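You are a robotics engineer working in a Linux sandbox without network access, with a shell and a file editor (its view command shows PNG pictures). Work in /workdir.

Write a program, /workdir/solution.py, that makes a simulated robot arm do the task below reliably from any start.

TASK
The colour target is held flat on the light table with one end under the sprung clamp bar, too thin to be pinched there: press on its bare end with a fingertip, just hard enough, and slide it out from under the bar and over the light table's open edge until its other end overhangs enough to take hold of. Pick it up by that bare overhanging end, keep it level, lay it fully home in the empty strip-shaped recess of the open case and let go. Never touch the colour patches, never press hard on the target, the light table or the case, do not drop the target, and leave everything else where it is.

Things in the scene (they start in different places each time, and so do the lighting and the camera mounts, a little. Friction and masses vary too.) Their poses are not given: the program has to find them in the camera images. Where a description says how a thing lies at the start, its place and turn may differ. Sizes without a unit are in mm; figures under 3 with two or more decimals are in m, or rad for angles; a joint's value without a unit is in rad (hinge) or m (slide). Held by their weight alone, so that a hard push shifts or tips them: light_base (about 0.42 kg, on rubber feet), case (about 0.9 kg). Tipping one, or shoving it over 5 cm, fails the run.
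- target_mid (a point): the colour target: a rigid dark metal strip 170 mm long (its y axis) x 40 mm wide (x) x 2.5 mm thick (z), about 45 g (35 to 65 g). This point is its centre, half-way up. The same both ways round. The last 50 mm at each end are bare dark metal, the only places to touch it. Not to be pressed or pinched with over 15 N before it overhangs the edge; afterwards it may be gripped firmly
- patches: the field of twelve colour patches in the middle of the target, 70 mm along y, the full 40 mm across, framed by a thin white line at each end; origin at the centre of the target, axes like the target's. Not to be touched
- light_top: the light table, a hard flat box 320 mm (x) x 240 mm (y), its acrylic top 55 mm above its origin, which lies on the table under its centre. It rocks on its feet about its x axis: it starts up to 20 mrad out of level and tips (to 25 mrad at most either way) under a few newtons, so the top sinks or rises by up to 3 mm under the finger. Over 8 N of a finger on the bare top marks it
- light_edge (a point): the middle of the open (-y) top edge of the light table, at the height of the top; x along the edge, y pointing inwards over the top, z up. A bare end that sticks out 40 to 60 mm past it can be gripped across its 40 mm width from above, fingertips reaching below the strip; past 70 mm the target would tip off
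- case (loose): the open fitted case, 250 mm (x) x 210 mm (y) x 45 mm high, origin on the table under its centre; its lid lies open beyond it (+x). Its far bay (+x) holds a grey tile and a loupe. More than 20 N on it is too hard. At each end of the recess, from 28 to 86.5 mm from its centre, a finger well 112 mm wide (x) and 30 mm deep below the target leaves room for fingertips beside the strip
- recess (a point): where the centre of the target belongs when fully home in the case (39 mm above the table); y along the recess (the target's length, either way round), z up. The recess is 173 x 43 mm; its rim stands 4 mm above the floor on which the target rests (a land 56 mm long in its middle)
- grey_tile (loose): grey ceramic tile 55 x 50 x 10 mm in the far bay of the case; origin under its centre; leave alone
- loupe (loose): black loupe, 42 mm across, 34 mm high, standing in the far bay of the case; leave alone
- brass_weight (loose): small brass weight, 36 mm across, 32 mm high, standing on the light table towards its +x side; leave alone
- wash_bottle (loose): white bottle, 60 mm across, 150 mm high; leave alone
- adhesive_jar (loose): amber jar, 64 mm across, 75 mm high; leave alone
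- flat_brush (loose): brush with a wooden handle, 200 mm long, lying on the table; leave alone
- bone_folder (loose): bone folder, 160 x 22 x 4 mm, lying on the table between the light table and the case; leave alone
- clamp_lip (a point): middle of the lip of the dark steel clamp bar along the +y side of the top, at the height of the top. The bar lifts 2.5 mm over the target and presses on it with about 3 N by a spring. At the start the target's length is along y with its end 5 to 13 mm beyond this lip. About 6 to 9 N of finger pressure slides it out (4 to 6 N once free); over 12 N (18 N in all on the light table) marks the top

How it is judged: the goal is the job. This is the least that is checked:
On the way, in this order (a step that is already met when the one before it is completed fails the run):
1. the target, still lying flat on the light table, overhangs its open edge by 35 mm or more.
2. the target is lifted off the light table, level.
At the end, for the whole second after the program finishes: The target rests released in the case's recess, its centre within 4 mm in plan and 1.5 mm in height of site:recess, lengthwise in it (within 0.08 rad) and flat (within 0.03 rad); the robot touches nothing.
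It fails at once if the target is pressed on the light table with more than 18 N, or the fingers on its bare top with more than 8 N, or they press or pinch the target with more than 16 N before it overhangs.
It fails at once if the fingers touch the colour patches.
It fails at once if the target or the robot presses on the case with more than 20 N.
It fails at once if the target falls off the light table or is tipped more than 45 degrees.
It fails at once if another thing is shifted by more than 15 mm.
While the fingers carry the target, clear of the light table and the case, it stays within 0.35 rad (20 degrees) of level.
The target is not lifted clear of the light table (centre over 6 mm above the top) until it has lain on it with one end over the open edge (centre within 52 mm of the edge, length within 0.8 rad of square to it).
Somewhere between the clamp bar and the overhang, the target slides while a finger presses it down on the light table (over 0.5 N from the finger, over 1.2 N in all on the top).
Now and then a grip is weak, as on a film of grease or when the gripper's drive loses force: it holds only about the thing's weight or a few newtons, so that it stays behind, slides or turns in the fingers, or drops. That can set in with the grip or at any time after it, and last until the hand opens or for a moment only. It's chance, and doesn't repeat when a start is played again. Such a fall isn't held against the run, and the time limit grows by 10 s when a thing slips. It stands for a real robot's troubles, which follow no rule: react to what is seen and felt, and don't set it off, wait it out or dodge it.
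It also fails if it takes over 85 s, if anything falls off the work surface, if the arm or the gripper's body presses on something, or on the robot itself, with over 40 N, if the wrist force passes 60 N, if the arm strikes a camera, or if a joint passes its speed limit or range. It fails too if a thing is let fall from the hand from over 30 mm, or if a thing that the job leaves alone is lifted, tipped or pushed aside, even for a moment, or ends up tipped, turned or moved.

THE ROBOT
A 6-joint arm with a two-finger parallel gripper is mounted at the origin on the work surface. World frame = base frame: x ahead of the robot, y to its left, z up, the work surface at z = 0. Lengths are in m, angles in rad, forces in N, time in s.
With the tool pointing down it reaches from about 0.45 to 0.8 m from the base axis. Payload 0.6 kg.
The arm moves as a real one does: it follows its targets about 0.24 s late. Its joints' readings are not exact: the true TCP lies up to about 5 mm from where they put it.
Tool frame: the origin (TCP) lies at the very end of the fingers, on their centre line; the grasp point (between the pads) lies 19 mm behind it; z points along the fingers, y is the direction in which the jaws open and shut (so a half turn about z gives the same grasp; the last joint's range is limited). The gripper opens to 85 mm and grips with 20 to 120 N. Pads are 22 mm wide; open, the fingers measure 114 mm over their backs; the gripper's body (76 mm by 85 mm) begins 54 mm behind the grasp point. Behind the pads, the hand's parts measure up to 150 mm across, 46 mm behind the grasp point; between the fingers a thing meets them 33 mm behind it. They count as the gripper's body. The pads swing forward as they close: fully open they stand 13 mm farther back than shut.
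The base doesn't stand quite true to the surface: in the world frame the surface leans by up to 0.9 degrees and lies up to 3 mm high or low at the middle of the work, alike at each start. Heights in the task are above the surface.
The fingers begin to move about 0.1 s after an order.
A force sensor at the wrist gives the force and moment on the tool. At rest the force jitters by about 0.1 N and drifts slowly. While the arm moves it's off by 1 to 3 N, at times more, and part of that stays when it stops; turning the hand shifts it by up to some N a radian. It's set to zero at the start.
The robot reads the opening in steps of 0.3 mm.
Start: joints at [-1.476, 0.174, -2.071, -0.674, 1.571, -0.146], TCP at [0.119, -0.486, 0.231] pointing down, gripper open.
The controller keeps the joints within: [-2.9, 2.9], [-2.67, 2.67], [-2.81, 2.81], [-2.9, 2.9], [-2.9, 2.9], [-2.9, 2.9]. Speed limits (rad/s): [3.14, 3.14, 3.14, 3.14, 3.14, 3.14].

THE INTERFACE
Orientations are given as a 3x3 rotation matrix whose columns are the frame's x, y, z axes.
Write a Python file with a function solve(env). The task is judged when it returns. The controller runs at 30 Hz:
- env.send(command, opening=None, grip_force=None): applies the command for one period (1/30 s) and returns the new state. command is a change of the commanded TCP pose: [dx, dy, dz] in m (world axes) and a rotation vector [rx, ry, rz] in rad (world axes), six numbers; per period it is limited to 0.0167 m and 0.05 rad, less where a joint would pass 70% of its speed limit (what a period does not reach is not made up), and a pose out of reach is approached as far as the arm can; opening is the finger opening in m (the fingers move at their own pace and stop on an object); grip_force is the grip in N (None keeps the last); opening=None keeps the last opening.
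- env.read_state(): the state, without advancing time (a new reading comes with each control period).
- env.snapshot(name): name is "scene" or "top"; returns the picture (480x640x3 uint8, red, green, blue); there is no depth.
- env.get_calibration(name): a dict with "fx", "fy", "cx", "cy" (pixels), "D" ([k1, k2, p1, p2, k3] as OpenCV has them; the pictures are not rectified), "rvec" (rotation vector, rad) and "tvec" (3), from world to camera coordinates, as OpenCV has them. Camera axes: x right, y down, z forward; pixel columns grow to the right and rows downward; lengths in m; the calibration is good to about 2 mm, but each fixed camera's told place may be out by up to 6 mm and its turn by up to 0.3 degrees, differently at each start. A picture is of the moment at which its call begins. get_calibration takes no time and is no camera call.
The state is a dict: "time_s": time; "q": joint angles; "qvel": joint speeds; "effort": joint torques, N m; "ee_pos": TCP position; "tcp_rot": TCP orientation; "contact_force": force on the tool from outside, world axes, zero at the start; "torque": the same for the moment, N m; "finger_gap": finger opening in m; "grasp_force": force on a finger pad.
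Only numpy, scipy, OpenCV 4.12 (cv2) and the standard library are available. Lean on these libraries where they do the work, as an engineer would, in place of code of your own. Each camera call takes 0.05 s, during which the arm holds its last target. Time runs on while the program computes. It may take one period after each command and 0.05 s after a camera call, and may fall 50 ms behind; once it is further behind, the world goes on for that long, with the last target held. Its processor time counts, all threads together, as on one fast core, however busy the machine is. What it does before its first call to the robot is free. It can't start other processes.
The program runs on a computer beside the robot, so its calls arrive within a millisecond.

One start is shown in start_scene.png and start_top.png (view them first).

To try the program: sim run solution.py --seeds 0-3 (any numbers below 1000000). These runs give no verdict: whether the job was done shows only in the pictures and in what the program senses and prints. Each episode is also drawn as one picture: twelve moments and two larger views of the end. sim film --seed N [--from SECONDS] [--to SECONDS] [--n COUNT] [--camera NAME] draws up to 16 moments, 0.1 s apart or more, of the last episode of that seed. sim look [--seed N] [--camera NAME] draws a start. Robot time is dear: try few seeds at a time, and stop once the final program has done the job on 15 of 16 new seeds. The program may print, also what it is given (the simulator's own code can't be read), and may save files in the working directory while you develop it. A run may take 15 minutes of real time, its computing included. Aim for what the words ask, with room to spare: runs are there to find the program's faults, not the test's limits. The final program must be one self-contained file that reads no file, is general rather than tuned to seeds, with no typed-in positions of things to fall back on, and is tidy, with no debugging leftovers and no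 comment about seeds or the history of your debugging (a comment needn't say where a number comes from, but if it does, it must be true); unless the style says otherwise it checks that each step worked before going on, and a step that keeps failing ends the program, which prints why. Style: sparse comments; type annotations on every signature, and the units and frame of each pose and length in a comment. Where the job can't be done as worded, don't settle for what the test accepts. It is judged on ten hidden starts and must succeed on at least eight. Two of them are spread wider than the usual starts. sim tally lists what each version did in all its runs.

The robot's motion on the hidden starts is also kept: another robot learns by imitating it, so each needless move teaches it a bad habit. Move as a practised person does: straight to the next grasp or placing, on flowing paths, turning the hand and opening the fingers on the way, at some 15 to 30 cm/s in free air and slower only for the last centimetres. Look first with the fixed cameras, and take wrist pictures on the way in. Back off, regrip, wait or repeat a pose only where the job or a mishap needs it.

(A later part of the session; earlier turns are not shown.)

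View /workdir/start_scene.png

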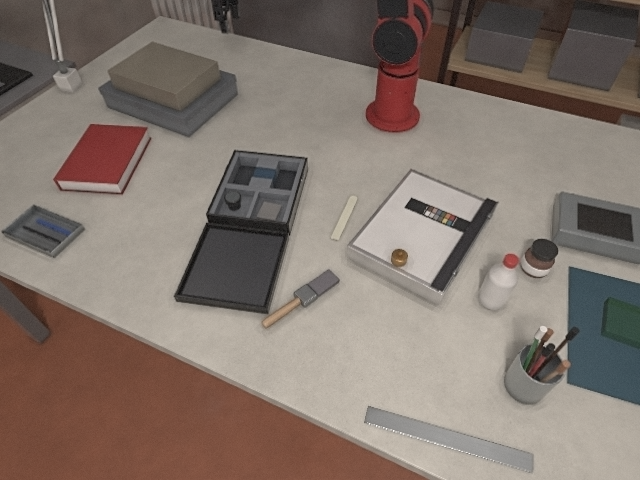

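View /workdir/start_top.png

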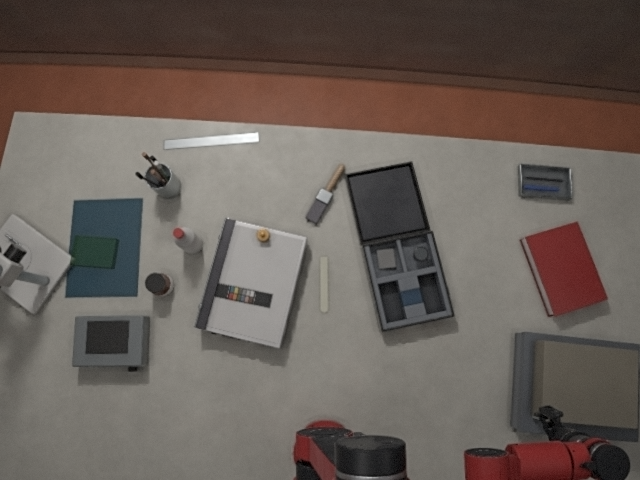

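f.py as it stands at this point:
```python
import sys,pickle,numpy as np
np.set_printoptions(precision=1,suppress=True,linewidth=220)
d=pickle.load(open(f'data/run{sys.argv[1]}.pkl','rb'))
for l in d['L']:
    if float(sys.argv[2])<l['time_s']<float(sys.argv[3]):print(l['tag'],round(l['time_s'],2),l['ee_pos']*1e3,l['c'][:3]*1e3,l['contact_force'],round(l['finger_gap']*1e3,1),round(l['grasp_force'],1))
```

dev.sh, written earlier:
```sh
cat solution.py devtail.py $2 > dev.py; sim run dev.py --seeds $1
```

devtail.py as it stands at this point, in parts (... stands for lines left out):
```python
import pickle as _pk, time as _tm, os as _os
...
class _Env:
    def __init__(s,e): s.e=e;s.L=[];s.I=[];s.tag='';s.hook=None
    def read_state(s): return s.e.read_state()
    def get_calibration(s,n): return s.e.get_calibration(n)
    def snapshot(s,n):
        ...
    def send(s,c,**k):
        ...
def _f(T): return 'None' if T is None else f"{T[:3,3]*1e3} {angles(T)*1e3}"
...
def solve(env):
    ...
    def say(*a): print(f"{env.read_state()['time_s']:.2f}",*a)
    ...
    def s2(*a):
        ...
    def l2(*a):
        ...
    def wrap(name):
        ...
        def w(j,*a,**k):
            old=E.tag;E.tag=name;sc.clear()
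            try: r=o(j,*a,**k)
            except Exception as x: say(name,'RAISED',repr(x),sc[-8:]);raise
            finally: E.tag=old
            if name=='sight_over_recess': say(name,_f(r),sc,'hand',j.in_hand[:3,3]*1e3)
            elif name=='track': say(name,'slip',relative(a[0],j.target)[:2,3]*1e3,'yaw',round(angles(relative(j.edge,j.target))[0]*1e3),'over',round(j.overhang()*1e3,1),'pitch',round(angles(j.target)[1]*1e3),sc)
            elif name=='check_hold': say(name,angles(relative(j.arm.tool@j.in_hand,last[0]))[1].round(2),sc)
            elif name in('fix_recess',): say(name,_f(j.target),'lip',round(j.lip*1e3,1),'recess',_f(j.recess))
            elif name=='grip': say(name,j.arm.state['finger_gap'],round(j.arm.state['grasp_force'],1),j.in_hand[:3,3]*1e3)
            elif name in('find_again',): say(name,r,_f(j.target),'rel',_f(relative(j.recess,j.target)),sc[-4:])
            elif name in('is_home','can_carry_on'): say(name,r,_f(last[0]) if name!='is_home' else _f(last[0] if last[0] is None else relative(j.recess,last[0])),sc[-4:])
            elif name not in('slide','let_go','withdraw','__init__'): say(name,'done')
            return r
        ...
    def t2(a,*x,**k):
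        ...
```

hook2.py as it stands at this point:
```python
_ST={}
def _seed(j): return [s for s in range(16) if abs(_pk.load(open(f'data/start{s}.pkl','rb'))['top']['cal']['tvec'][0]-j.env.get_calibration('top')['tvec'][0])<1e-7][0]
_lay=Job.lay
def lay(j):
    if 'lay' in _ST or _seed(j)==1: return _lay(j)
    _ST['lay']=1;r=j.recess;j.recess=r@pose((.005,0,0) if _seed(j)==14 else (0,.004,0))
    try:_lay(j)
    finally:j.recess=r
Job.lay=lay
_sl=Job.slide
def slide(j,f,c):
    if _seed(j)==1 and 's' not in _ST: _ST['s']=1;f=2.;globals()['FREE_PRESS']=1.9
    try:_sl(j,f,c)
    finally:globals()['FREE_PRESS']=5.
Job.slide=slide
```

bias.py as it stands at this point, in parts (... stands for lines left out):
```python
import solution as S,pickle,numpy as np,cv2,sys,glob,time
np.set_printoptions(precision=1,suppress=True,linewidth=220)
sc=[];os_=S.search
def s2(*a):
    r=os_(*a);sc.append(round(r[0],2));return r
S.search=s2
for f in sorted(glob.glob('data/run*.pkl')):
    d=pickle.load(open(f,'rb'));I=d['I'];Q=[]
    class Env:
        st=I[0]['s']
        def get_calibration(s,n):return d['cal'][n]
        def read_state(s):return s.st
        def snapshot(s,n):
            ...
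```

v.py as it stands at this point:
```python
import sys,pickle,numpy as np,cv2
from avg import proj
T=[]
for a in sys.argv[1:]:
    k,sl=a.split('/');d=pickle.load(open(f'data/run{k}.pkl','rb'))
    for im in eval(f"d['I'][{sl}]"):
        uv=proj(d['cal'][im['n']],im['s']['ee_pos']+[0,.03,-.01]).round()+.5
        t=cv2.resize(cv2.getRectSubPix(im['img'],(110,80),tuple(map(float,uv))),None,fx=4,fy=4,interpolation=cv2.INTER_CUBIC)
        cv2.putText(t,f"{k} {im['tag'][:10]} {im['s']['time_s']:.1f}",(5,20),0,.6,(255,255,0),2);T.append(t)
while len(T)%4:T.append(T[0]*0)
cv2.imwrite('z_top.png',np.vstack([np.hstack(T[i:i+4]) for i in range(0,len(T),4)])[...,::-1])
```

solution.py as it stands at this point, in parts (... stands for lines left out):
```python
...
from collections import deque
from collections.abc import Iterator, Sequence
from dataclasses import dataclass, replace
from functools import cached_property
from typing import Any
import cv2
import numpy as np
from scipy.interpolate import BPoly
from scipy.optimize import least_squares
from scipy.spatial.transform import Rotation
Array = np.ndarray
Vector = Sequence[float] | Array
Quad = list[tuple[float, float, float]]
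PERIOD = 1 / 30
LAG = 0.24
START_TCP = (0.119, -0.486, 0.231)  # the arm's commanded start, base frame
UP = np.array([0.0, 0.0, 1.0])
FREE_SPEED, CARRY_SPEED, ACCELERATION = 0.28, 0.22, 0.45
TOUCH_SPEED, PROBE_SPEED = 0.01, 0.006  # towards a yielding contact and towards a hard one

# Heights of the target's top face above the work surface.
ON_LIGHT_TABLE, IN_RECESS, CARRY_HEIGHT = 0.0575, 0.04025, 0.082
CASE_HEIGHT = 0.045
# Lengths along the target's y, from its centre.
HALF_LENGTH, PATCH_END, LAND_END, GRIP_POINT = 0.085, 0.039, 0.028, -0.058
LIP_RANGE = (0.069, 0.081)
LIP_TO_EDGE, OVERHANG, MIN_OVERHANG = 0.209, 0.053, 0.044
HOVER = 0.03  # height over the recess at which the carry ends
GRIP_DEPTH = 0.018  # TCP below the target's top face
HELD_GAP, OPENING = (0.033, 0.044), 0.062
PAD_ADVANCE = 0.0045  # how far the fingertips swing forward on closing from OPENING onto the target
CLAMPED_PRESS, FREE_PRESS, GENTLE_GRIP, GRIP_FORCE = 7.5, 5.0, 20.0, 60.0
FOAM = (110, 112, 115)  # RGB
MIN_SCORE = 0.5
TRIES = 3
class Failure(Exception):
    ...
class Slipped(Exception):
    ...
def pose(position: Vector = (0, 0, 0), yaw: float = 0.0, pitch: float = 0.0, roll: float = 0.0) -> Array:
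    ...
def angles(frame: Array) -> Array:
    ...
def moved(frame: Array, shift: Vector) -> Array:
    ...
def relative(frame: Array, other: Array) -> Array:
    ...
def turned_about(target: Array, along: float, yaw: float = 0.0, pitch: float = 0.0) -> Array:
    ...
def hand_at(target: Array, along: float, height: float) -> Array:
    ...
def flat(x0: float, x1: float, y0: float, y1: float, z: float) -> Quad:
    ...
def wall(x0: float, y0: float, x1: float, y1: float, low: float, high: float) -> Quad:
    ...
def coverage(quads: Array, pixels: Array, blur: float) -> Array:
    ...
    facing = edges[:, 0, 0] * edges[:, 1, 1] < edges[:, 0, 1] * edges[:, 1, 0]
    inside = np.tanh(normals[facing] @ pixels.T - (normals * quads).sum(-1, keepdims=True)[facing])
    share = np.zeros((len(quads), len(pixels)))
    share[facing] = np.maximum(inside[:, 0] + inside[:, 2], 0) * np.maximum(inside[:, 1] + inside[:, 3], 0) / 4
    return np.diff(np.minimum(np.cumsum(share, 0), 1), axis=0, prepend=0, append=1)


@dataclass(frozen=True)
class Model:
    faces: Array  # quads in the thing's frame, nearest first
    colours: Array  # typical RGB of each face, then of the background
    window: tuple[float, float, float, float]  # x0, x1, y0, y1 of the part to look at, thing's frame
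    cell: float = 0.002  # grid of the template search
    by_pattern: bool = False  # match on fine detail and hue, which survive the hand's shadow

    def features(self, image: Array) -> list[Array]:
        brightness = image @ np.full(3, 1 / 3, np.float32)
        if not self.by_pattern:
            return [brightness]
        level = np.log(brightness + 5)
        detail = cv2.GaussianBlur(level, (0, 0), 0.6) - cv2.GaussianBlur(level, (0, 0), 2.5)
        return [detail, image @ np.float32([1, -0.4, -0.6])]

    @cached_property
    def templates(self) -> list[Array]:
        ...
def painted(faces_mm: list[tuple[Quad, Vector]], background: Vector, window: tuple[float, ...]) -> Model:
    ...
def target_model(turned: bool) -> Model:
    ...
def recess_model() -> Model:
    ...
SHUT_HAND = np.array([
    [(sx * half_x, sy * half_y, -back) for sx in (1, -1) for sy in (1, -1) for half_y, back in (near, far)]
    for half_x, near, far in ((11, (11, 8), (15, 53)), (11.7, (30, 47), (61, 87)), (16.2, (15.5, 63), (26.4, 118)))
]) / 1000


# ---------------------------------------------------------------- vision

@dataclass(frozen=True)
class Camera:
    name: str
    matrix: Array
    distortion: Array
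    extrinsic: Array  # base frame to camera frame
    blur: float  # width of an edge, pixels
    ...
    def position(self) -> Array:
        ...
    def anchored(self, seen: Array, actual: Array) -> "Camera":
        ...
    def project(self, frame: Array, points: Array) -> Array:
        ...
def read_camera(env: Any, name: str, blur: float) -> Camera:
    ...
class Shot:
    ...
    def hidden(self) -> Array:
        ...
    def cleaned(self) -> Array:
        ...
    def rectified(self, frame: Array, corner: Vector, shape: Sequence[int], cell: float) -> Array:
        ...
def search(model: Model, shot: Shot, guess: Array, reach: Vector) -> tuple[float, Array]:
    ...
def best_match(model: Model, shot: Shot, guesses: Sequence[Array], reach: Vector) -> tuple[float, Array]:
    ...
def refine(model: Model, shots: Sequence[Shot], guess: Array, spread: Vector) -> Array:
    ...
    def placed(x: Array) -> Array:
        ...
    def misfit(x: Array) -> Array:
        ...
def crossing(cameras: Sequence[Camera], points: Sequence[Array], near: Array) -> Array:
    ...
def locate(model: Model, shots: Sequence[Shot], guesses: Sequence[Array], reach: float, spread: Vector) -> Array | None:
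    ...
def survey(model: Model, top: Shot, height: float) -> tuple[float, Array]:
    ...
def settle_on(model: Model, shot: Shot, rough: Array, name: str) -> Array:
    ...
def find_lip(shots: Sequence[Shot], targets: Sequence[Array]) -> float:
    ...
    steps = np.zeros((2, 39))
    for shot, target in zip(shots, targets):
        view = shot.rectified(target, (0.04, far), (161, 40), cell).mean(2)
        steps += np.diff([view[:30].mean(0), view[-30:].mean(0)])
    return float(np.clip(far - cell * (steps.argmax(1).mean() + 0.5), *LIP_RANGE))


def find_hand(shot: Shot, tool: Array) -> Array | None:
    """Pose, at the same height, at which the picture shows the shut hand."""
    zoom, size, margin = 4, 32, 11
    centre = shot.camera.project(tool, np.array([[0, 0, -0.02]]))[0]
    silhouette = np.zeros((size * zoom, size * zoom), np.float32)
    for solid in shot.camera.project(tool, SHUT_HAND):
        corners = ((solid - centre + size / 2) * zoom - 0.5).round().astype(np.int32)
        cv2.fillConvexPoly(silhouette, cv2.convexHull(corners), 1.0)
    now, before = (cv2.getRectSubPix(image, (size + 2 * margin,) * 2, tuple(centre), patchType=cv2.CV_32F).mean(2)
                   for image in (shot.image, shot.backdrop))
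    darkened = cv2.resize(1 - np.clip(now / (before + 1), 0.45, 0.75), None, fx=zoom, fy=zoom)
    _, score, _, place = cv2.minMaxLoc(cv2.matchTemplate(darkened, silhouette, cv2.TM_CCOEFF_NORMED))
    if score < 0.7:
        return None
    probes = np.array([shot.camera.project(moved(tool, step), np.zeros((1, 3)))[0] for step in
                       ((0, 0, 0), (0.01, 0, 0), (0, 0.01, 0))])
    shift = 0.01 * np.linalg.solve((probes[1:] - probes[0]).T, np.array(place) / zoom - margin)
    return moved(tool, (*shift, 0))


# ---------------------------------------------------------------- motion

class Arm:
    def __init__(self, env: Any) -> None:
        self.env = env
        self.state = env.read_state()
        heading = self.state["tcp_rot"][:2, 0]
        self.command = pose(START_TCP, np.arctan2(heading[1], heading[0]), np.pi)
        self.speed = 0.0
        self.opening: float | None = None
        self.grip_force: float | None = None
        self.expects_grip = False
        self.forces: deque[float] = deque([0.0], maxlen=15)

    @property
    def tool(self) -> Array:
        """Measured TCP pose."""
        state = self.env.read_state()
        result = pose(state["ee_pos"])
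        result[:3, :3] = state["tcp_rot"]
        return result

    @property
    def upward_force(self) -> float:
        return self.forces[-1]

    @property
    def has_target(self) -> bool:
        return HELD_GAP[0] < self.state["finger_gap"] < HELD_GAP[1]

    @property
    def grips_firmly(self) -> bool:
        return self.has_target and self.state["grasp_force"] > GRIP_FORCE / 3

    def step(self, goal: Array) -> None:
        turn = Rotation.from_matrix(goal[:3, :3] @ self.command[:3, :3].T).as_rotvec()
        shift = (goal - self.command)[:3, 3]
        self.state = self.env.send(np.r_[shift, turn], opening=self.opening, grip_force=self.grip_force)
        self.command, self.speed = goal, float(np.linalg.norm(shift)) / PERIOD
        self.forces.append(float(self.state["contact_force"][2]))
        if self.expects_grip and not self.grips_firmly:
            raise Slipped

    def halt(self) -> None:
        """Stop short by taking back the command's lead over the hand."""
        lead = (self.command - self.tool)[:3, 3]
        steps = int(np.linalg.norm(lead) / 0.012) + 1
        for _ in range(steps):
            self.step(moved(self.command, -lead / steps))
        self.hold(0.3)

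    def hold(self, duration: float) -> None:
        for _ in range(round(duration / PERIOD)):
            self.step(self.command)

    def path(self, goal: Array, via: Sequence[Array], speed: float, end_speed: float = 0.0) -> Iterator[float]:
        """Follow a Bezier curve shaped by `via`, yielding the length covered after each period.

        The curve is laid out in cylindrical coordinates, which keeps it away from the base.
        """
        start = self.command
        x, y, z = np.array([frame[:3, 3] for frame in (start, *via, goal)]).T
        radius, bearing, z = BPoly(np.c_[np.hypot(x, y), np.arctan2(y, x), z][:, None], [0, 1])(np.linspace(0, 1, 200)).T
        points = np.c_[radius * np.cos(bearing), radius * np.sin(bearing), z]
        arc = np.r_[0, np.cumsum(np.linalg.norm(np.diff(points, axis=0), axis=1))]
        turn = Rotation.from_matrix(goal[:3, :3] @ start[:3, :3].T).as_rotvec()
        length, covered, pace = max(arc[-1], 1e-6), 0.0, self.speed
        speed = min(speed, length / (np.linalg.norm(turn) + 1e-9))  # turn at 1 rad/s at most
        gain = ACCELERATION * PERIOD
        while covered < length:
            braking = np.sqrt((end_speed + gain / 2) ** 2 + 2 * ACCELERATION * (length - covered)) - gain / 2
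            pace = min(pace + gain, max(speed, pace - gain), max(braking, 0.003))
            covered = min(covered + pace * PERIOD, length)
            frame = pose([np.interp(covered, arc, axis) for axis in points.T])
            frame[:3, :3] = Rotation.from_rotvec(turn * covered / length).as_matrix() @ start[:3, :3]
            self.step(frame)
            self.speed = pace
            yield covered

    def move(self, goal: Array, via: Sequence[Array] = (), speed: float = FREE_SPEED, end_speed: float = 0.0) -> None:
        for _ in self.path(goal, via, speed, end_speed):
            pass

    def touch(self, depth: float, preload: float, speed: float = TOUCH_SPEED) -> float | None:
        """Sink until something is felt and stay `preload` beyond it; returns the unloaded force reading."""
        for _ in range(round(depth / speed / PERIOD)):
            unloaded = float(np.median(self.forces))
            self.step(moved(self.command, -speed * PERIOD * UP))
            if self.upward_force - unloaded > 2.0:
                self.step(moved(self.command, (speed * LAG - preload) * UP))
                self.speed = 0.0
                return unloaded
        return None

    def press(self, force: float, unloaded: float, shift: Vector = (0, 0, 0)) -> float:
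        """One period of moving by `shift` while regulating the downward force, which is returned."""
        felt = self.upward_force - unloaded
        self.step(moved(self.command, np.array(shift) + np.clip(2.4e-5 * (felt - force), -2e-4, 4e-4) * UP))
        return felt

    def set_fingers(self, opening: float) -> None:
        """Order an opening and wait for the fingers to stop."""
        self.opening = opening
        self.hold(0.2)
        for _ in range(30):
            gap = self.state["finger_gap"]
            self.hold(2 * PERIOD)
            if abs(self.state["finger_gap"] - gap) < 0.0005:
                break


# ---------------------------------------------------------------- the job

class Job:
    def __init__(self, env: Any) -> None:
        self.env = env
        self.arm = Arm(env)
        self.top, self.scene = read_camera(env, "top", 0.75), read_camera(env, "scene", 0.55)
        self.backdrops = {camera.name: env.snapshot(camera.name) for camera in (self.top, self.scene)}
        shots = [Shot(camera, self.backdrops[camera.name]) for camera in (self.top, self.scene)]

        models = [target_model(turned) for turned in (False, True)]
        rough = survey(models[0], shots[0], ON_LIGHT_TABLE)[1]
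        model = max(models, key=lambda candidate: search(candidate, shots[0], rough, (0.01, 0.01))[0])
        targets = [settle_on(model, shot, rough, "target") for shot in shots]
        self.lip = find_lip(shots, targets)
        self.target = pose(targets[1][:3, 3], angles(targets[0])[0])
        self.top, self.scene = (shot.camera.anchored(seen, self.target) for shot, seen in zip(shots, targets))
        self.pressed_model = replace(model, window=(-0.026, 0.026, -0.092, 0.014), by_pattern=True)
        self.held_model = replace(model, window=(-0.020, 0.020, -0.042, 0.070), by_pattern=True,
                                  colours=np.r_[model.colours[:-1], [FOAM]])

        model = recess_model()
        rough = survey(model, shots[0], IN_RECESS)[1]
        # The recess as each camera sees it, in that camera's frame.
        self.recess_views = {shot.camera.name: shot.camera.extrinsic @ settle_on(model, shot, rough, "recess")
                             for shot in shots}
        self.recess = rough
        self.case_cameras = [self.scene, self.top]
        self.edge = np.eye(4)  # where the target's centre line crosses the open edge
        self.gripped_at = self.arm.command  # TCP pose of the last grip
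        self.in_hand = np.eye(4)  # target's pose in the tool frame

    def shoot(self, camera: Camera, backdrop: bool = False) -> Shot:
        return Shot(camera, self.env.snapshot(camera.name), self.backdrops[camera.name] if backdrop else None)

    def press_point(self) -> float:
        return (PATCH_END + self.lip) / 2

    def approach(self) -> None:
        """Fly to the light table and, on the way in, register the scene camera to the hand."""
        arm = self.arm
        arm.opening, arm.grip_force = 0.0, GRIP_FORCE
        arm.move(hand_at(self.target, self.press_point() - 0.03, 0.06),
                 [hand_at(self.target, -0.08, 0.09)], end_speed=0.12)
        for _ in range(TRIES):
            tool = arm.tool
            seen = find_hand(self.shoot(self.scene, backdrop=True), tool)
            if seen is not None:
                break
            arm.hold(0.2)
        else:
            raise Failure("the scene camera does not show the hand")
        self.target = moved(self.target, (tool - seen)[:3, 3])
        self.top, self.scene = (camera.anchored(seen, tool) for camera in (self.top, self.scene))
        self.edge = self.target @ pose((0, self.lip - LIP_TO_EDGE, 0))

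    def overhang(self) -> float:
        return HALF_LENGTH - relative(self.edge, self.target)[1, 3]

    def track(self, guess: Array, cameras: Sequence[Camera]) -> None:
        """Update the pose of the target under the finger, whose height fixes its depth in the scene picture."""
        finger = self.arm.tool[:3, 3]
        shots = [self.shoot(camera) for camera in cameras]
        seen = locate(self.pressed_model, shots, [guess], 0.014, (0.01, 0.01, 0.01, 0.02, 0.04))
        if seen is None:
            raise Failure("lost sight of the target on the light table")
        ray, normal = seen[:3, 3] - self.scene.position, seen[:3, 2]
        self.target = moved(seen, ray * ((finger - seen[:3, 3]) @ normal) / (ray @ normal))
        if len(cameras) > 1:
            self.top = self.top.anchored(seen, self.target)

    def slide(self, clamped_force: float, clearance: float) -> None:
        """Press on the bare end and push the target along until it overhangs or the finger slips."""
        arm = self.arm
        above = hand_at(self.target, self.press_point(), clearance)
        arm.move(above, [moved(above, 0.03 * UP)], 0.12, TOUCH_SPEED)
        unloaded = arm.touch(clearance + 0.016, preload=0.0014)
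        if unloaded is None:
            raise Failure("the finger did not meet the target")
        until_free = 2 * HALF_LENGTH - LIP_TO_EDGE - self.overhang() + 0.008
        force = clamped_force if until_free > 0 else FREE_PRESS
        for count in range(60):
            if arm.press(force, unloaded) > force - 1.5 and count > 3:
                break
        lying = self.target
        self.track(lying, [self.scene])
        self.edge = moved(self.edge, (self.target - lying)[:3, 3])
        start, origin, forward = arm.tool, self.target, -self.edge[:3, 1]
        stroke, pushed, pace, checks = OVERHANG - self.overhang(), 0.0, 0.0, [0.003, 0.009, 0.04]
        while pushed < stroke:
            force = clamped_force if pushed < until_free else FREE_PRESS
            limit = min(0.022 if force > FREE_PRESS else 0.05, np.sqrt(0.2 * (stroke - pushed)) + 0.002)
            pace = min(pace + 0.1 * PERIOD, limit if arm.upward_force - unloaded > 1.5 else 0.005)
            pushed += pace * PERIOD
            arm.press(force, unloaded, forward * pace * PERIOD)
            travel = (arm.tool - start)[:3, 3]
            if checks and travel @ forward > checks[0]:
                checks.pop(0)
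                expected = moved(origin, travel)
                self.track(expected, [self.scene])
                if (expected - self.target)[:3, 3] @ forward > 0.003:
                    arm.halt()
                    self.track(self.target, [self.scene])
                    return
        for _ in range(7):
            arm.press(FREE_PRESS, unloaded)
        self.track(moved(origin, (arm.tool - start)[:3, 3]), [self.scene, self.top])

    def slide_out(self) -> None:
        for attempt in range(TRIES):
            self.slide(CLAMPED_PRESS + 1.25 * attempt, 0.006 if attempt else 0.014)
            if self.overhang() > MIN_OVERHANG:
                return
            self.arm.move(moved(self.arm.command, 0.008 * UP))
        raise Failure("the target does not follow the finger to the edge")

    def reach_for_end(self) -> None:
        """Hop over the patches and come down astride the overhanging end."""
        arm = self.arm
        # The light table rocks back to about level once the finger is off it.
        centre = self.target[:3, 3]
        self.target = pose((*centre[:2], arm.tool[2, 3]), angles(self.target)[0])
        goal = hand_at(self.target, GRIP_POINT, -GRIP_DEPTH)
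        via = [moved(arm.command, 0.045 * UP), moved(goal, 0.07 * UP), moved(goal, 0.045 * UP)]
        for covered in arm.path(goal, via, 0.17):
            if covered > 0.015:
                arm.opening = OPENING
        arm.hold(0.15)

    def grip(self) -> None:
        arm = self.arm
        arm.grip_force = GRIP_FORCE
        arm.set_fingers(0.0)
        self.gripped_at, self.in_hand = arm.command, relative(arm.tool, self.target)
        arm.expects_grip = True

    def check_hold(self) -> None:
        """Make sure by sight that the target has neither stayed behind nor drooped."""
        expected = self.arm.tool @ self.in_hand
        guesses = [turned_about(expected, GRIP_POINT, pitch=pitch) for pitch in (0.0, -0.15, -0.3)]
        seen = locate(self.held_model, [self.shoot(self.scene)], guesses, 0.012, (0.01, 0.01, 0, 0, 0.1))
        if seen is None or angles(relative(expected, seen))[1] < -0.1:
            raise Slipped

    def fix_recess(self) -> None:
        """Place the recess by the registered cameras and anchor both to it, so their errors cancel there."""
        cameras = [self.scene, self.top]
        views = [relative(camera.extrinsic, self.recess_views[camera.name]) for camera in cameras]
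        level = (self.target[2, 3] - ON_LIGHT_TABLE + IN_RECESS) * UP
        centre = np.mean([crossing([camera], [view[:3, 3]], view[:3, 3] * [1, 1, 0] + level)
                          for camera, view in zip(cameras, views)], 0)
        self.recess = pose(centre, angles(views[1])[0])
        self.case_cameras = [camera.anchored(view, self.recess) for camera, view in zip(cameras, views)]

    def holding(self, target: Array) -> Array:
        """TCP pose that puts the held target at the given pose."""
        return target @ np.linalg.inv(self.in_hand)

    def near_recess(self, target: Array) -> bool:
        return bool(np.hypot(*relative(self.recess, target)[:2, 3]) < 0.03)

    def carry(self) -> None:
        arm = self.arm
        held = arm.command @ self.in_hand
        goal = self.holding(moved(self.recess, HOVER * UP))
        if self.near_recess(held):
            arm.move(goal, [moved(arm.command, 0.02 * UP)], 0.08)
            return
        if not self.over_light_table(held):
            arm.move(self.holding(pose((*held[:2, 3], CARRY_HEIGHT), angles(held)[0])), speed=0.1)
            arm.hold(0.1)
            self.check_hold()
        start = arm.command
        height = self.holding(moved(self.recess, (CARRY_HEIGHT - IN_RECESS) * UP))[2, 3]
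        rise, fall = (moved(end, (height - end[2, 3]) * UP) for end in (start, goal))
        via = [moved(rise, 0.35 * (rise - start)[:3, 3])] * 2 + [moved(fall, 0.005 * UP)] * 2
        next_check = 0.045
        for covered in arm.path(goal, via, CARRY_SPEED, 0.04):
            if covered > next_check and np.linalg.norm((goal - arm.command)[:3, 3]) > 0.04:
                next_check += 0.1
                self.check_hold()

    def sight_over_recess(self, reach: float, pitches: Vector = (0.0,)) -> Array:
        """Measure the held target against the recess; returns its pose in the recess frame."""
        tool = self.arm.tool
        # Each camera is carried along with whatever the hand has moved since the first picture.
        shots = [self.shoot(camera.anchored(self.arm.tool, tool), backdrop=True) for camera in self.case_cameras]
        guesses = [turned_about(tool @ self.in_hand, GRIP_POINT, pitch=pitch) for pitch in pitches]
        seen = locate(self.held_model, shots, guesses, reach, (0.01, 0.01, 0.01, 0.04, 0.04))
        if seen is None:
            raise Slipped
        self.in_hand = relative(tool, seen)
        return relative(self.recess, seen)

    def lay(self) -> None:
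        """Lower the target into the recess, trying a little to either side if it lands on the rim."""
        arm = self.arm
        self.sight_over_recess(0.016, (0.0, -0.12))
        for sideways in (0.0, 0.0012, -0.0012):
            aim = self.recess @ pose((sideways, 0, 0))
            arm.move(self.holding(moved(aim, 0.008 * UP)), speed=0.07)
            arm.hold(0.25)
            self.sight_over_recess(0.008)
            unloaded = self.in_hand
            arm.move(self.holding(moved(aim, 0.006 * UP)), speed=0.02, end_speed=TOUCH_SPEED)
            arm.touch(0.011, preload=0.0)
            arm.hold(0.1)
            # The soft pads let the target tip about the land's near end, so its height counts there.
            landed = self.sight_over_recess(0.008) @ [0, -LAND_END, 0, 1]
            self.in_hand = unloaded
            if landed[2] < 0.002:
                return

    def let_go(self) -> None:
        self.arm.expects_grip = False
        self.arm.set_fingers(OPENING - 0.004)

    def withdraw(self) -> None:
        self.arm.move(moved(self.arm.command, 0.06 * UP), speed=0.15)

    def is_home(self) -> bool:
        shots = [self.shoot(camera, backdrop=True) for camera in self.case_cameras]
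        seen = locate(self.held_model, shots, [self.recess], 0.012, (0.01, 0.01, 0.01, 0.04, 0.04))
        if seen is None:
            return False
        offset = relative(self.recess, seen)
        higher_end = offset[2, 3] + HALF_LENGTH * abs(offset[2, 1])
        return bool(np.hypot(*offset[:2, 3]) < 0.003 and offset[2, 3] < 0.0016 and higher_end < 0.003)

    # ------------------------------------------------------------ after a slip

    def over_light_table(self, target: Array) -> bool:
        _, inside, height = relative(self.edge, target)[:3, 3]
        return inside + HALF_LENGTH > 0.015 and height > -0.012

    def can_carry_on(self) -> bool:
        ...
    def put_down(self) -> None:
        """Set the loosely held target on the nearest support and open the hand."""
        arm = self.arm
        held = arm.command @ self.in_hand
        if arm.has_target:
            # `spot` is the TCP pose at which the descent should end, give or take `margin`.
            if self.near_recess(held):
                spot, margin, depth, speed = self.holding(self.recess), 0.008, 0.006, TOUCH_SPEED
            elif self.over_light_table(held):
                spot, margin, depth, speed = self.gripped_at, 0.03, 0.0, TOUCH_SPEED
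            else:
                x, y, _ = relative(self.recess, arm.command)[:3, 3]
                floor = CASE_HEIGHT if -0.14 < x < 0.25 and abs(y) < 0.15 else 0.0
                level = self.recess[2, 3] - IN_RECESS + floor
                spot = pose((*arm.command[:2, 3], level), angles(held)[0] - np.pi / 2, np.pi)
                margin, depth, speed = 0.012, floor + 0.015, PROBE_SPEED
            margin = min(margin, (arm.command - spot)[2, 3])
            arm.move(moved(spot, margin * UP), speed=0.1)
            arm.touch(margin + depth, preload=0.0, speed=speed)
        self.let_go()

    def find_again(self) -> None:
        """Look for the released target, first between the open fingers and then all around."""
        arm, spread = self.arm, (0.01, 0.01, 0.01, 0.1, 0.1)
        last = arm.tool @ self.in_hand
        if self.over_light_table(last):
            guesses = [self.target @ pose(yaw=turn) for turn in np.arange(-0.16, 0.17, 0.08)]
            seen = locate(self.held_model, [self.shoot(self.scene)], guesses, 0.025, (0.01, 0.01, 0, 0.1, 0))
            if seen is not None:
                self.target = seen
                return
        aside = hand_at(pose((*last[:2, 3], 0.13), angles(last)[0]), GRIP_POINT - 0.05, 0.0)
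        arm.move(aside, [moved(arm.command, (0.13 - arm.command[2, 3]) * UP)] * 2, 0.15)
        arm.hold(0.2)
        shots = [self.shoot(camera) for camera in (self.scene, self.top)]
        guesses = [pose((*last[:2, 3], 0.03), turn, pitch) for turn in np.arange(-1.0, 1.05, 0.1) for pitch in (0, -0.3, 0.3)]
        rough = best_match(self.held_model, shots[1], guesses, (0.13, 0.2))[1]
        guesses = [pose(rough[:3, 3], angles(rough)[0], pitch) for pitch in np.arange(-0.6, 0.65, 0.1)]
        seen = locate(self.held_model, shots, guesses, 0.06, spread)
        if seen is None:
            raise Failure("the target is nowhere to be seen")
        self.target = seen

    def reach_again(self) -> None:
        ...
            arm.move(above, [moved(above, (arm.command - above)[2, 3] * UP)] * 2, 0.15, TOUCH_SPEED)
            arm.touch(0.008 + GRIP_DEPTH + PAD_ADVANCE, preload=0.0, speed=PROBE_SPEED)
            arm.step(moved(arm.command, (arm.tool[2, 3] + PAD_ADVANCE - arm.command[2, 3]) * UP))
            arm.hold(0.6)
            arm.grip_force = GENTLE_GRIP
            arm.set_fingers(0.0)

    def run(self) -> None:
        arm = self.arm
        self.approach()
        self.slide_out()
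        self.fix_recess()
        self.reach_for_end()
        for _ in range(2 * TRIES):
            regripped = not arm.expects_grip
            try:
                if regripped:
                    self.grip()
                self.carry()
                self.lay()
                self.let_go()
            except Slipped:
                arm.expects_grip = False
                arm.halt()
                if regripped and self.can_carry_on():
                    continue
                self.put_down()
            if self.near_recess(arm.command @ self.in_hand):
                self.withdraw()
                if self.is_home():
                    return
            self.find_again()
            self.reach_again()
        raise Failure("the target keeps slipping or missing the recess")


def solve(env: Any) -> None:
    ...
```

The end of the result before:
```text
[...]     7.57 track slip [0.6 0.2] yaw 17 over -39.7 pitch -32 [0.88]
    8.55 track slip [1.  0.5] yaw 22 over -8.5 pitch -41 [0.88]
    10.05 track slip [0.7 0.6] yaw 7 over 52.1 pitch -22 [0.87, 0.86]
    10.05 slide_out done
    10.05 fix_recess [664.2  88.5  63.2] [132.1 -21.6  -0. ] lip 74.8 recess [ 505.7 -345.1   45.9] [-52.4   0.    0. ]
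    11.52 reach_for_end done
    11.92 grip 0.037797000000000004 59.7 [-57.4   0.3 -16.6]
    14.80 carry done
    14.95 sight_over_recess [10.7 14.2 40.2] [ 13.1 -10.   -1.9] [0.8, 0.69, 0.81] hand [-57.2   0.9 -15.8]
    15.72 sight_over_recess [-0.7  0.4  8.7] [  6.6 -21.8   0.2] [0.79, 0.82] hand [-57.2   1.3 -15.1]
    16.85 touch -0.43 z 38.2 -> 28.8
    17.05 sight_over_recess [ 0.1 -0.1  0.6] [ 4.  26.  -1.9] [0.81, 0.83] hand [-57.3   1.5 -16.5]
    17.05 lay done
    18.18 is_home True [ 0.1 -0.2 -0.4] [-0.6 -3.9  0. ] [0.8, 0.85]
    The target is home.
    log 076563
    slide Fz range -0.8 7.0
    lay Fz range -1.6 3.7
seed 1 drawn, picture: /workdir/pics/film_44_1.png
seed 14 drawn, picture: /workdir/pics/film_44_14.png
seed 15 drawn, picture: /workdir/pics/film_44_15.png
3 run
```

```bash
cd /workdir; python3 - <<'E'
s=open('solution.py').read()
def rep(a,b):
    global s
    assert s.count(a)==1,(a,s.count(a));s=s.replace(a,b)
rep('''    def features(self, image: Array) -> list[Array]:
        brightness = image @ np.full(3, 1 / 3, np.float32)
        if not self.by_pattern:
            return [brightness]
        level = np.log(brightness + 5)
        detail = cv2.GaussianBlur(level, (0, 0), 0.6) - cv2.GaussianBlur(level, (0, 0), 2.5)
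        return [detail, image @ np.float32([1, -0.4, -0.6])]
''','''    def features(self, image: Array) -> list[Array]:
        if self.by_pattern:
            return [fine_detail(image), image @ np.float32([1, -0.4, -0.6])]
        return [brightness(image)]
''')
rep('''@dataclass(frozen=True)
class Model''','''def brightness(image: Array) -> Array:
    return image @ np.full(3, 1 / 3, np.float32)


def fine_detail(image: Array) -> Array:
    level = np.log(brightness(image) + 5)
    return cv2.GaussianBlur(level, (0, 0), 0.6) - cv2.GaussianBlur(level, (0, 0), 2.5)


@dataclass(frozen=True)
class Model''')
rep('''def find_hand(''','''def case_motion(shot: Shot, recess: Array) -> Array:
    """How the case has moved, in the recess frame, since the backdrop was taken; read off its far bay."""
    corner, shape, cell = (0.19, 0.115), (75, 80), 0.002
    before, now = (fine_detail(view.rectified(recess, corner, shape, cell))
                   for view in (Shot(shot.camera, shot.backdrop), shot))
    try:
        score, warp = cv2.findTransformECC(before, now, np.eye(2, 3, dtype=np.float32), cv2.MOTION_EUCLIDEAN)
    except cv2.error:
        return np.eye(4)
    column, row = warp @ [corner[1] / cell, corner[0] / cell, 1]
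    return pose((corner[0] - row * cell, corner[1] - column * cell, 0), -warp[1, 0]) if score > 0.6 else np.eye(4)


def find_hand(''')
rep("        self.recess = rough\n","        self.recess = self.first_recess = rough\n")
rep("        self.recess = pose(centre,","        self.recess = self.first_recess = pose(centre,")
rep('''            if landed[2] < 0.002:
                return
''','''            if landed[2] < 0.002:
                return
            self.follow_case()
''')
rep("for sideways in (0.0, 0.0012, -0.0012):","for sideways in (0.0, 0.0, 0.0012, -0.0012):")
rep("trying a little to either side if it lands on the rim","aiming afresh and then a little to either side if it lands on the rim")
rep('''    def lay(self)''','''    def follow_case(self) -> None:
        shot = self.shoot(self.case_cameras[1], backdrop=True)
        self.recess = self.first_recess @ case_motion(shot, self.first_recess)

    def lay(self)''')
a=s.index("    def is_home");b=s.index("    # ------------------------------------------------------------ after a slip")
s=s[:a]+'''    def sight_released(self) -> Array | None:
        """Pose of the released target if it lies in or on the recess."""
        shots = [self.shoot(camera, backdrop=True) for camera in self.case_cameras]
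        return locate(self.held_model, shots, [self.recess], 0.012, (0.01, 0.01, 0.01, 0.04, 0.04))

    def is_home(self, target: Array) -> bool:
        offset = relative(self.recess, target)
        higher_end = offset[2, 3] + HALF_LENGTH * abs(offset[2, 1])
        return bool(np.hypot(*offset[:2, 3]) < 0.003 and offset[2, 3] < 0.0016 and higher_end < 0.003)

'''+s[b:]
rep('''    def run(self)''','''    def reach_into_wells(self, target: Array) -> None:
        """Take up the last grip again, which centres the jaws well enough not to drag the case."""
        self.target = target
        goal = self.holding(target)
        self.arm.move(moved(goal, 0.012 * UP), [moved(goal, 0.03 * UP)], 0.1, TOUCH_SPEED)
        self.arm.touch(0.012, preload=-PAD_ADVANCE)
        self.arm.hold(0.3)

    def run(self)''')
rep('''                if self.is_home():
                    return
''','''                seen = self.sight_released()
                if seen is not None:
                    if not self.is_home(seen):
                        self.follow_case()
                    if self.is_home(seen):
                        return
                    self.reach_into_wells(seen)
                    continue
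''')
open('solution.py','w').write(s)
t=open('devtail.py').read()
t=t.replace("elif name in('fix_recess',)","elif name=='follow_case': say(name,_f(relative(j.first_recess,j.recess)))\n            elif name in('fix_recess',)").replace("'withdraw',","'withdraw','sight_released',")
open('devtail.py','w').write(t)
h=open('hook2.py').read()
h=h.replace("r=j.recess;j.recess=r@pose((.005,0,0) if _seed(j)==14 else (0,.004,0))","r=j.recess;j.first_recess=j.recess=r@pose((.005,0,0) if _seed(j)==14 else (0,.004,0))").replace("finally:j.recess=r","finally:j.first_recess=j.recess=r")
open('hook2.py','w').write(h)
E
OPENBLAS_NUM_THREADS=1 python3 - <<'E'
import solution as S,pickle,numpy as np,glob,cv2
np.set_printoptions(precision=1,suppress=True,linewidth=220)
oe=cv2.findTransformECC
def ee(*a):
    r=oe(*a);print(round(r[0],2),end=' ');return r
cv2.findTransformECC=ee
for f in sorted(glob.glob('data/run*.pkl')):
    d=pickle.load(open(f,'rb'));I=d['I']
    class Env:
        def get_calibration(s,n):return d['cal'][n]
        def read_state(s):return I[0]['s']
        def snapshot(s,n):return [i for i in I if i['n']==n][0]['img']
    j=S.Job(Env());j.target[2,3]=.062;j.fix_recess();c=j.case_cameras[1];L=[i for i in I if i['n']=='top' and i['tag']=='sight_over_recess']
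    print(f[8:14],end=' ')
    for im,M in((L[1],np.eye(4)),(L[-1],np.eye(4)),(L[-1],S.pose((.004,-.002,0),.02))):
        img=im['img']
        if M[0,3]:
            P=np.array(S.flat(0,.2,-.1,.1,0.));H=cv2.getPerspectiveTransform(c.project(j.recess,P).astype('f4'),c.project(j.recess@M,P).astype('f4'));img=cv2.warpPerspective(img,H,(640,480))
        m=S.case_motion(S.Shot(c,img,I[0]['img']),j.recess);print(np.r_[m[:2,3],S.angles(m)[0]]*1e3,end=' ')
    print()
E
```

```text
009367 0.99 [ 0.1 -0.1  1.2] 0.99 [0.  0.  0.1] 0.97 [ 4.1 -2.1 20.5] 
017455 0.9 [ 0.5 -0.6  3.8] 0.89 [ 0.5 -0.4  2.8] 0.84 [ 3.8 -2.1 20. ] 
018498 0.99 [ 0.2 -0.  -0. ] 0.99 [0.1 0.  0.2] 0.97 [ 3.9 -2.  19.6] 
024831 0.99 [-0.  -0.1  0.3] 0.99 [ 0.  -0.1  0.6] 0.96 [ 3.4 -2.1 19.8] 
027384 0.94 [ 0.2 -0.3  1.6] 0.94 [ 0.1 -0.3  0.7] 0.93 [ 4.2 -2.2 20.1] 
033664 0.85 [ 0.5 -1.   5.9] 0.87 [ 0.5 -0.8  4.8] 0.83 [ 5.  -2.9 25.3] 
050215 0.98 [-0.  -0.   0.2] 0.96 [-0.6  0.  -1. ] 0.94 [ 3.2 -2.  19.4] 
053859 0.99 [-0.  -0.1  0.2] 0.99 [ 0.  -0.   0.4] 0.98 [ 3.8 -2.1 20.4] 
058215 0.99 [ 0.1  0.1 -0.3] 0.99 [-0.  -0.   0.3] 0.98 [ 3.7 -1.9 18.8] 
073677 [ 0.  0. -0.] [ 0.  0. -0.] [ 0.  0. -0.] 
076563 0.99 [ 0.  -0.  -0.1] 0.98 [ 0.2 -0.2  1.4] 0.97 [ 3.5 -2.  19. ] 
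078498 0.91 [ 0.3  0.1 -3. ] 0.91 [ 0.3  0.  -2.4] 0.84 [ 3.9 -1.8 16.2] 
084491 0.99 [ 0.  -0.1  0.3] 0.99 [ 0.1 -0.1  0.9] 0.98 [ 4.1 -2.1 21.1] 
092175 0.97 [ 0.1 -0.1  0.7] 0.97 [ 0.1 -0.3  1.9] 0.95 [ 4.2 -2.4 22.4] 
096546 0.98 [ 0.1 -0.1  0.7] 0.98 [ 0.1 -0.  -0.6] 0.97 [ 3.7 -1.9 18. ]
```

```bash
cd /workdir; python3 - <<'E'
s=open('solution.py').read()
a=s.index("    corner, shape, cell = (0.19");b=s.index("def find_hand(")
s=s[:a]+'''    corner, shape, cell, margin = np.array([0.19, 0.115]), np.array([75, 80]), 0.002, 12
    before = fine_detail(Shot(shot.camera, shot.backdrop).rectified(recess, corner, shape, cell))
    now = fine_detail(shot.rectified(recess, corner + margin * cell, shape + 2 * margin, cell))
    place = cv2.minMaxLoc(cv2.matchTemplate(now, before, cv2.TM_CCOEFF_NORMED))[3]
    try:
        score, warp = cv2.findTransformECC(before, now, np.float32(np.c_[np.eye(2), place]), cv2.MOTION_EUCLIDEAN)
    except cv2.error:
        return np.eye(4)
    origin = corner - cell * (warp @ [*corner[::-1] / cell, 1] - margin)[::-1]
    return pose((*origin, 0), -warp[1, 0]) if score > 0.6 else np.eye(4)


'''+s[b:]
open('solution.py','w').write(s)
E
OPENBLAS_NUM_THREADS=1 python3 - <<'E'
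import solution as S,pickle,numpy as np,glob,cv2
np.set_printoptions(precision=1,suppress=True,linewidth=220)
for k in('073677','050215','033664','009367'):
    d=pickle.load(open(f'data/run{k}.pkl','rb'));I=d['I']
    class Env:
        def get_calibration(s,n):return d['cal'][n]
        def read_state(s):return I[0]['s']
        def snapshot(s,n):return [i for i in I if i['n']==n][0]['img']
    j=S.Job(Env());j.target[2,3]=.062;j.fix_recess();c=j.case_cameras[1];L=[i for i in I if i['n']=='top' and i['tag'] in('sight_over_recess','find_again')]
    for im in(L[0],L[1],L[-1]):
        m=S.case_motion(S.Shot(c,im['img'],I[0]['img']),j.recess);print(k,im['tag'],np.r_[m[:2,3],S.angles(m)[0]]*1e3)
E
python3 f.py 073677 15.1 18.3 | awk 'NR%3==0'
```

```text
073677 find_again [ 0.  0. -0.]
073677 sight_over_recess [ 10.6  -0.2 -38.3]
073677 sight_over_recess [ 10.7  -0.4 -36.5]
050215 sight_over_recess [ 0.3 -0.   0.2]
050215 sight_over_recess [ 0.3 -0.   0.2]
050215 sight_over_recess [-0.4  0.  -0.7]
033664 sight_over_recess [ 0.9 -0.8  2.8]
033664 sight_over_recess [ 0.9 -1.   5.4]
033664 sight_over_recess [ 0.9 -0.8  4.2]
009367 sight_over_recess [ 0.3 -0.3  2.5]
009367 sight_over_recess [ 0.4 -0.2  2.2]
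009367 sight_over_recess [ 0.4 -0.1  1.1]
carry 15.19 [ 617.  -168.3   73.5] [-2.3 -7.  -0.2] [-0.9 -0.7  0. ] 37.5 59.9
 15.29 [ 611.5 -189.    73.1] [2.9 9.6 0.3] [ 0.5 -0.5 -1.6] 39.8 5.0
 15.39 [ 605.6 -208.2   72.7] [2.9 9.6 0.3] [-2.4 -3.8 -1.8] 39.8 4.0
 15.49 [ 605.9 -207.4   72.7] [0. 0. 0.] [-2.2 -2.3 -0.9] 39.8 4.0
 15.59 [ 610.2 -193.1   72.6] [0. 0. 0.] [-0.7  0.9  0.5] 39.8 4.0
 15.69 [ 612.2 -185.7   72.9] [0. 0. 0.] [-0.4 -0.2 -0.4] 39.8 4.0
put_down 15.79 [ 613.  -183.1   73.3] [ 0. -0. -1.] [-0.1 -0.2 -0.4] 39.8 4.0
put_down 15.89 [ 613.1 -182.4   73.2] [ 0.   0.  -2.1] [-0.  -0.3 -0.4] 39.8 4.0
put_down 15.99 [ 613.7 -182.4   72.3] [ 0.   0.  -0.6] [ 0.1 -0.3  0. ] 39.8 4.0
put_down 16.09 [ 612.9 -182.    67.6] [ 0.   0.  -0.3] [-0.4  0.1 -0.8] 39.8 4.0
put_down 16.19 [ 612.8 -181.8   64.5] [ 0.   0.  -0.3] [-0.5 -0.1 -1.1] 39.8 4.0
put_down 16.29 [ 612.9 -181.8   62.9] [ 0.   0.  -0.3] [-0.8 -0.5 -0.3] 39.8 4.0
put_down 16.39 [ 613.  -181.7   61.6] [ 0.   0.  -0.3] [ 0.1 -0.3 -0.5] 39.8 4.0
put_down 16.49 [ 613.  -181.7   60.5] [ 0.   0.  -0.3] [-0.4 -0.8 -0.9] 39.8 4.0
put_down 16.59 [ 613.  -181.7   59.4] [ 0.   0.  -0.3] [-0.3 -0.8 -1.2] 39.8 4.0
put_down 16.69 [ 613.  -181.7   58.4] [ 0.   0.  -0.3] [-0.4 -0.5 -0.9] 39.8 4.0
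put_down 16.79 [ 613.  -181.7   57.4] [ 0.   0.  -0.3] [-0.6 -1.1 -0.4] 39.8 4.0
put_down 16.89 [ 613.  -181.7   56.3] [ 0.   0.  -0.3] [-0.1 -0.9 -0.7] 39.8 4.0
put_down 16.99 [ 613.  -181.7   55.3] [ 0.   0.  -0.3] [-0.6 -1.3 -1. ] 39.8 4.0
put_down 17.09 [ 613.1 -181.7   54.4] [ 0.   0.  -0.3] [-0.4 -1.1 -0.8] 39.8 4.0
put_down 17.19 [ 613.2 -181.7   53.4] [ 0.   0.  -0.3] [-0.6 -0.3 -0.5] 39.8 4.0
put_down 17.29 [ 613.2 -181.7   52.4] [ 0.   0.  -0.3] [-0.1 -1.1 -1. ] 39.8 4.0
put_down 17.39 [ 613.2 -181.7   51.5] [ 0.   0.  -0.3] [-0.4 -0.8 -0.8] 39.8 4.0
put_down 17.49 [ 613.2 -181.7   50.5] [ 0.   0.  -0.3] [-0.3 -0.6 -0. ] 39.8 4.0
put_down 17.59 [ 613.2 -181.7   49.5] [ 0.   0.  -0.3] [-0.3 -0.7 -0.5] 39.8 4.0
put_down 17.69 [ 613.2 -181.7   48.5] [ 0.   0.  -0.3] [-0.2 -0.9 -0.3] 39.8 4.0
put_down 17.79 [ 613.2 -181.8   47.5] [ 0.   0.  -0.3] [-0.4 -0.5 -0.1] 39.8 4.0
put_down 17.89 [ 613.2 -181.7   46.5] [ 0.   0.  -0.3] [-0.8 -0.6 -0.7] 39.8 4.0
put_down 17.99 [ 613.4 -181.8   46. ] [0.  0.  2.4] [-4.1  1.1  5.1] 39.8 5.9
let_go 18.09 [ 613.8 -181.9   46. ] [0. 0. 0.] [-3.9  0.9  5.8] 39.8 4.3
let_go 18.19 [ 613.3 -181.8   45.2] [0. 0. 0.] [-1.3 -0.1 -0.4] 53.0 0.0
let_go 18.29 [ 613.8 -181.9   45.8] [0. 0. 0.] [ 0.  -0.5  0.4] 58.0 0.0
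```

```bash
cd /workdir; python3 - <<'E'
s=open('solution.py').read()
a=s.index("        if arm.has_target:\n            # `spot`");b=s.index("        self.let_go()\n\n    def find_again")
s=s[:a]+'''        if arm.has_target:
            # The hand feels its way down from `above` over the TCP pose `spot` to `below` under it.
            x, y, _ = relative(self.recess, arm.command)[:3, 3]
            if self.over_light_table(held):
                spot, above, below = self.gripped_at, 0.03, 0.0
            elif CASE_ZONE[0] < x < CASE_ZONE[1] and abs(y) < CASE_ZONE[2]:
                spot, above, below = self.holding(self.recess), 0.012, 0.004
            else:
                surface = self.recess[2, 3] - IN_RECESS
                spot, above, below = pose((*arm.command[:2, 3], surface), angles(held)[0] - np.pi / 2, np.pi), 0.012, 0.015
            height = (arm.command - spot)[2, 3]
            above = min(above, height)
            arm.move(moved(spot, above * UP), [moved(spot, height * UP)] * 3, 0.1)
            arm.touch(above + below, preload=0.0, speed=PROBE_SPEED if below > 0.01 else TOUCH_SPEED)
'''+s[b:]
s=s.replace("CASE_HEIGHT = 0.045\n","CASE_ZONE = (-0.14, 0.25, 0.15)  # x range and half-width in y, recess frame, of a hand above the case\n")
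open('solution.py','w').write(s)
E
echo '{"9":["carry",2.3,0.0399,99,0],"3":["carry",2.5,0.0401,99,1]}' > plan.json
bash dev.sh 9,3 hook.py | grep -v 'track slip\|check_hold'; bash dev.sh 15 hook2.py | grep -v 'track slip\|check_hold'
```

```text
seed 9: ran (27.96 s, 0.23 s of it while the program computed)
  peaks (forces smoothed over 0.04 s; joint_speed as a share of its limit): {'wrist_N': 8.81, 'joint_speed': 0.18}
  printed:
    PLAN ['carry', 2.3, 0.0399, 99, 0]
    4.79 approach done
    6.86 touch -0.34 z 85.2 -> 60.5
    10.89 slide_out done
    10.89 fix_recess [595.4 248.1  60. ] [106.8  11.9   0.3] lip 70.0 recess [ 547.1 -269.7   42.8] [123.   0.   0.]
    12.36 reach_for_end done
    12.76 grip 0.037504 59.6 [-57.4   0.6 -16.2]
    15.19 carry RAISED Slipped() [0.8, 0.6, 0.36]
    15.66 can_carry_on False [621.2 -30.2  90.8] [116.1  30.9   0.4] []
    19.29 touch None z 50.9 -> 25.0
    19.62 put_down done
    20.43 is_home False [-3.4 -0.6  2.2] [-20.9 -11.9   0. ] []
    20.48 follow_case [-0.  0.  0.] [1.1 0.  0. ]
    20.48 is_home False [-3.4 -0.6  2.2] [-22.  -11.9   0. ] []
    22.24 touch None z 55.1 -> 31.7
    22.54 reach_into_wells done
    22.88 grip 0.037504 58.9 [-57.5   0.9 -15.3]
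    23.41 carry done
    23.51 sight_over_recess [-4.9  0.4 18.9] [-68.1  -6.4   1.2] [0.7, 0.63, 0.77] hand [-58.1   2.7 -14. ]
    24.31 sight_over_recess [0.1 0.8 9.3] [ -8.6 -12.1   0.5] [0.76, 0.83] hand [-58.4   2.2 -13.9]
    25.27 touch -0.68 z 37.2 -> 29.5
    25.48 sight_over_recess [ 0.2 -0.   2.6] [ 6.5 32.2 -2.2] [0.78, 0.84] hand [-58.5   2.3 -15.5]
    25.48 lay done
    26.61 is_home True [0.7 0.4 0.7] [-22.4   4.    0. ] []
    26.61 is_home True [0.7 0.4 0.7] [-22.4   4.    0. ] []
    The target is home.
    log 073677
    slide Fz range -1.3 8.8
    lay Fz range -1.6 3.7
seed 3: ran (36.03 s, 0.43 s of it while the program computed)
  peaks (forces smoothed over 0.04 s; joint_speed as a share of its limit): {'wrist_N': 8.52, 'joint_speed': 0.27}
  printed:
    PLAN ['carry', 2.5, 0.0401, 99, 1]
    4.38 approach done
    6.24 touch -0.4 z 86.0 -> 61.8
    9.84 slide_out done
    9.84 fix_recess [439.6 205.8  63.8] [20.3 -7.1  0.3] lip 76.2 recess [ 540.7 -340.1   46.6] [91.5  0.   0. ]
    11.31 reach_for_end done
    11.71 grip 0.037504 59.5 [-57.8   0.6 -16.7]
    14.74 carry RAISED Slipped() [0.01, 0.02, 0.02]
    15.28 can_carry_on False None [0.08, 0.08, 0.09, 0.1]
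    18.21 touch None z 51.8 -> 28.5
    18.54 put_down done
    20.65 find_again None [ 567.8 -157.8   25.4] [ 104.8 -268.1    1.4] rel [ 43.6 179.  -21.1] [  13.3 -268.1    1.4] [0.44, 0.42, 0.36, 0.84]
    27.95 touch None z 67.1 -> 20.0
    28.92 reach_again done
    29.18 grip 0.037797000000000004 59.8 [-55.6   0.   -0.3]
    31.33 carry done
    31.43 sight_over_recess [11.7 15.  46.3] [ 13.5 -24.3  -0.1] [0.79, 0.72, 0.77] hand [-56.4  -6.   -5.9]
    32.30 sight_over_recess [ 0.5  0.6 10.1] [-1.4 -8.6 -0.1] [0.83, 0.83] hand [-56.8  -6.4  -6.1]
    33.33 touch -0.32 z 33.2 -> 24.7
    33.53 sight_over_recess [ 0.2 -0.   2. ] [ 3.1 30.6 -2. ] [0.82, 0.8] hand [-57.5  -6.3  -7.6]
    33.53 lay done
    34.67 is_home True [-0.1 -0.3  0.5] [ 1.1 -7.7  0. ] []
    34.67 is_home True [-0.1 -0.3  0.5] [ 1.1 -7.7  0. ] []
    The target is home.
    log 018498
    slide Fz range -1.9 8.5
    lay Fz range -2.1 3.7
seed 3 drawn, picture: /workdir/pics/film_46_3.png
seed 9 drawn, picture: /workdir/pics/film_46_9.png
2 run
seed 15: ran (26.77 s, 0.28 s of it while the program computed)
  peaks (forces smoothed over 0.04 s; joint_speed as a share of its limit): {'wrist_N': 8.3, 'joint_speed': 0.2}
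  printed:
    4.71 approach done
    6.94 touch 0.53 z 83.9 -> 59.5
    10.47 slide_out done
    10.47 fix_recess [547.  243.8  63. ] [-114.4  -13.3    0.1] lip 75.2 recess [ 485.6 -315.4   45.7] [-160.5    0.     0. ]
    11.94 reach_for_end done
    12.34 grip 0.037504 59.7 [-57.4   0.5 -16.4]
    15.78 carry done
    15.93 sight_over_recess [ 4.1  7.5 35.9] [ 15.3 -18.9   0.1] [0.79, 0.61, 0.77] hand [-57.1   1.5 -14.8]
    16.69 sight_over_recess [-0.7 -0.4  9.4] [ 1.5 12.7  0. ] [0.73, 0.78] hand [-56.6   2.  -14.7]
    17.79 touch 0.45 z 38.6 -> 29.8
    17.99 sight_over_recess [0.3 0.  1.5] [-6.1 37.6 -2.4] [0.82, 0.79] hand [-56.6   1.9 -17.2]
    17.99 lay done
    19.12 is_home False [0.3 4.1 1.7] [-4.9 21.4  0. ] []
    19.18 follow_case [0.1 0.  0. ] [-0.1  0.   0. ]
    19.18 is_home False [0.2 4.1 1.7] [-4.7 21.4  0. ] []
    21.01 touch None z 55.4 -> 33.7
    21.31 reach_into_wells done
    21.64 grip 0.037504 59.8 [-56.6   2.1 -14. ]
    22.18 carry done
    22.27 sight_over_recess [ 0.1  2.3 18.2] [-1.2 21.8 -0.2] [0.78, 0.63, 0.77] hand [-56.4   1.8 -12.7]
    23.04 sight_over_recess [-0.6  0.4 10.6] [-10.2   8.6   0.4] [0.74, 0.78] hand [-56.5   2.  -13.9]
    24.14 touch -0.04 z 42.0 -> 32.6
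    24.34 sight_over_recess [ 0.7 -0.3  0.8] [-1.   9.5 -2.2] [0.78, 0.77] hand [-56.3   1.7 -15.1]
    24.34 lay done
    25.48 is_home True [ 0.1 -0.2  0.6] [ 1.4 -9.5  0. ] []
    25.48 is_home True [ 0.1 -0.2  0.6] [ 1.4 -9.5  0. ] []
    The target is home.
    log 047169
    slide Fz range -0.8 9.4
    lay Fz range -1.6 6.4
seed 15 drawn, picture: /workdir/pics/film_47_15.png
1 run
```

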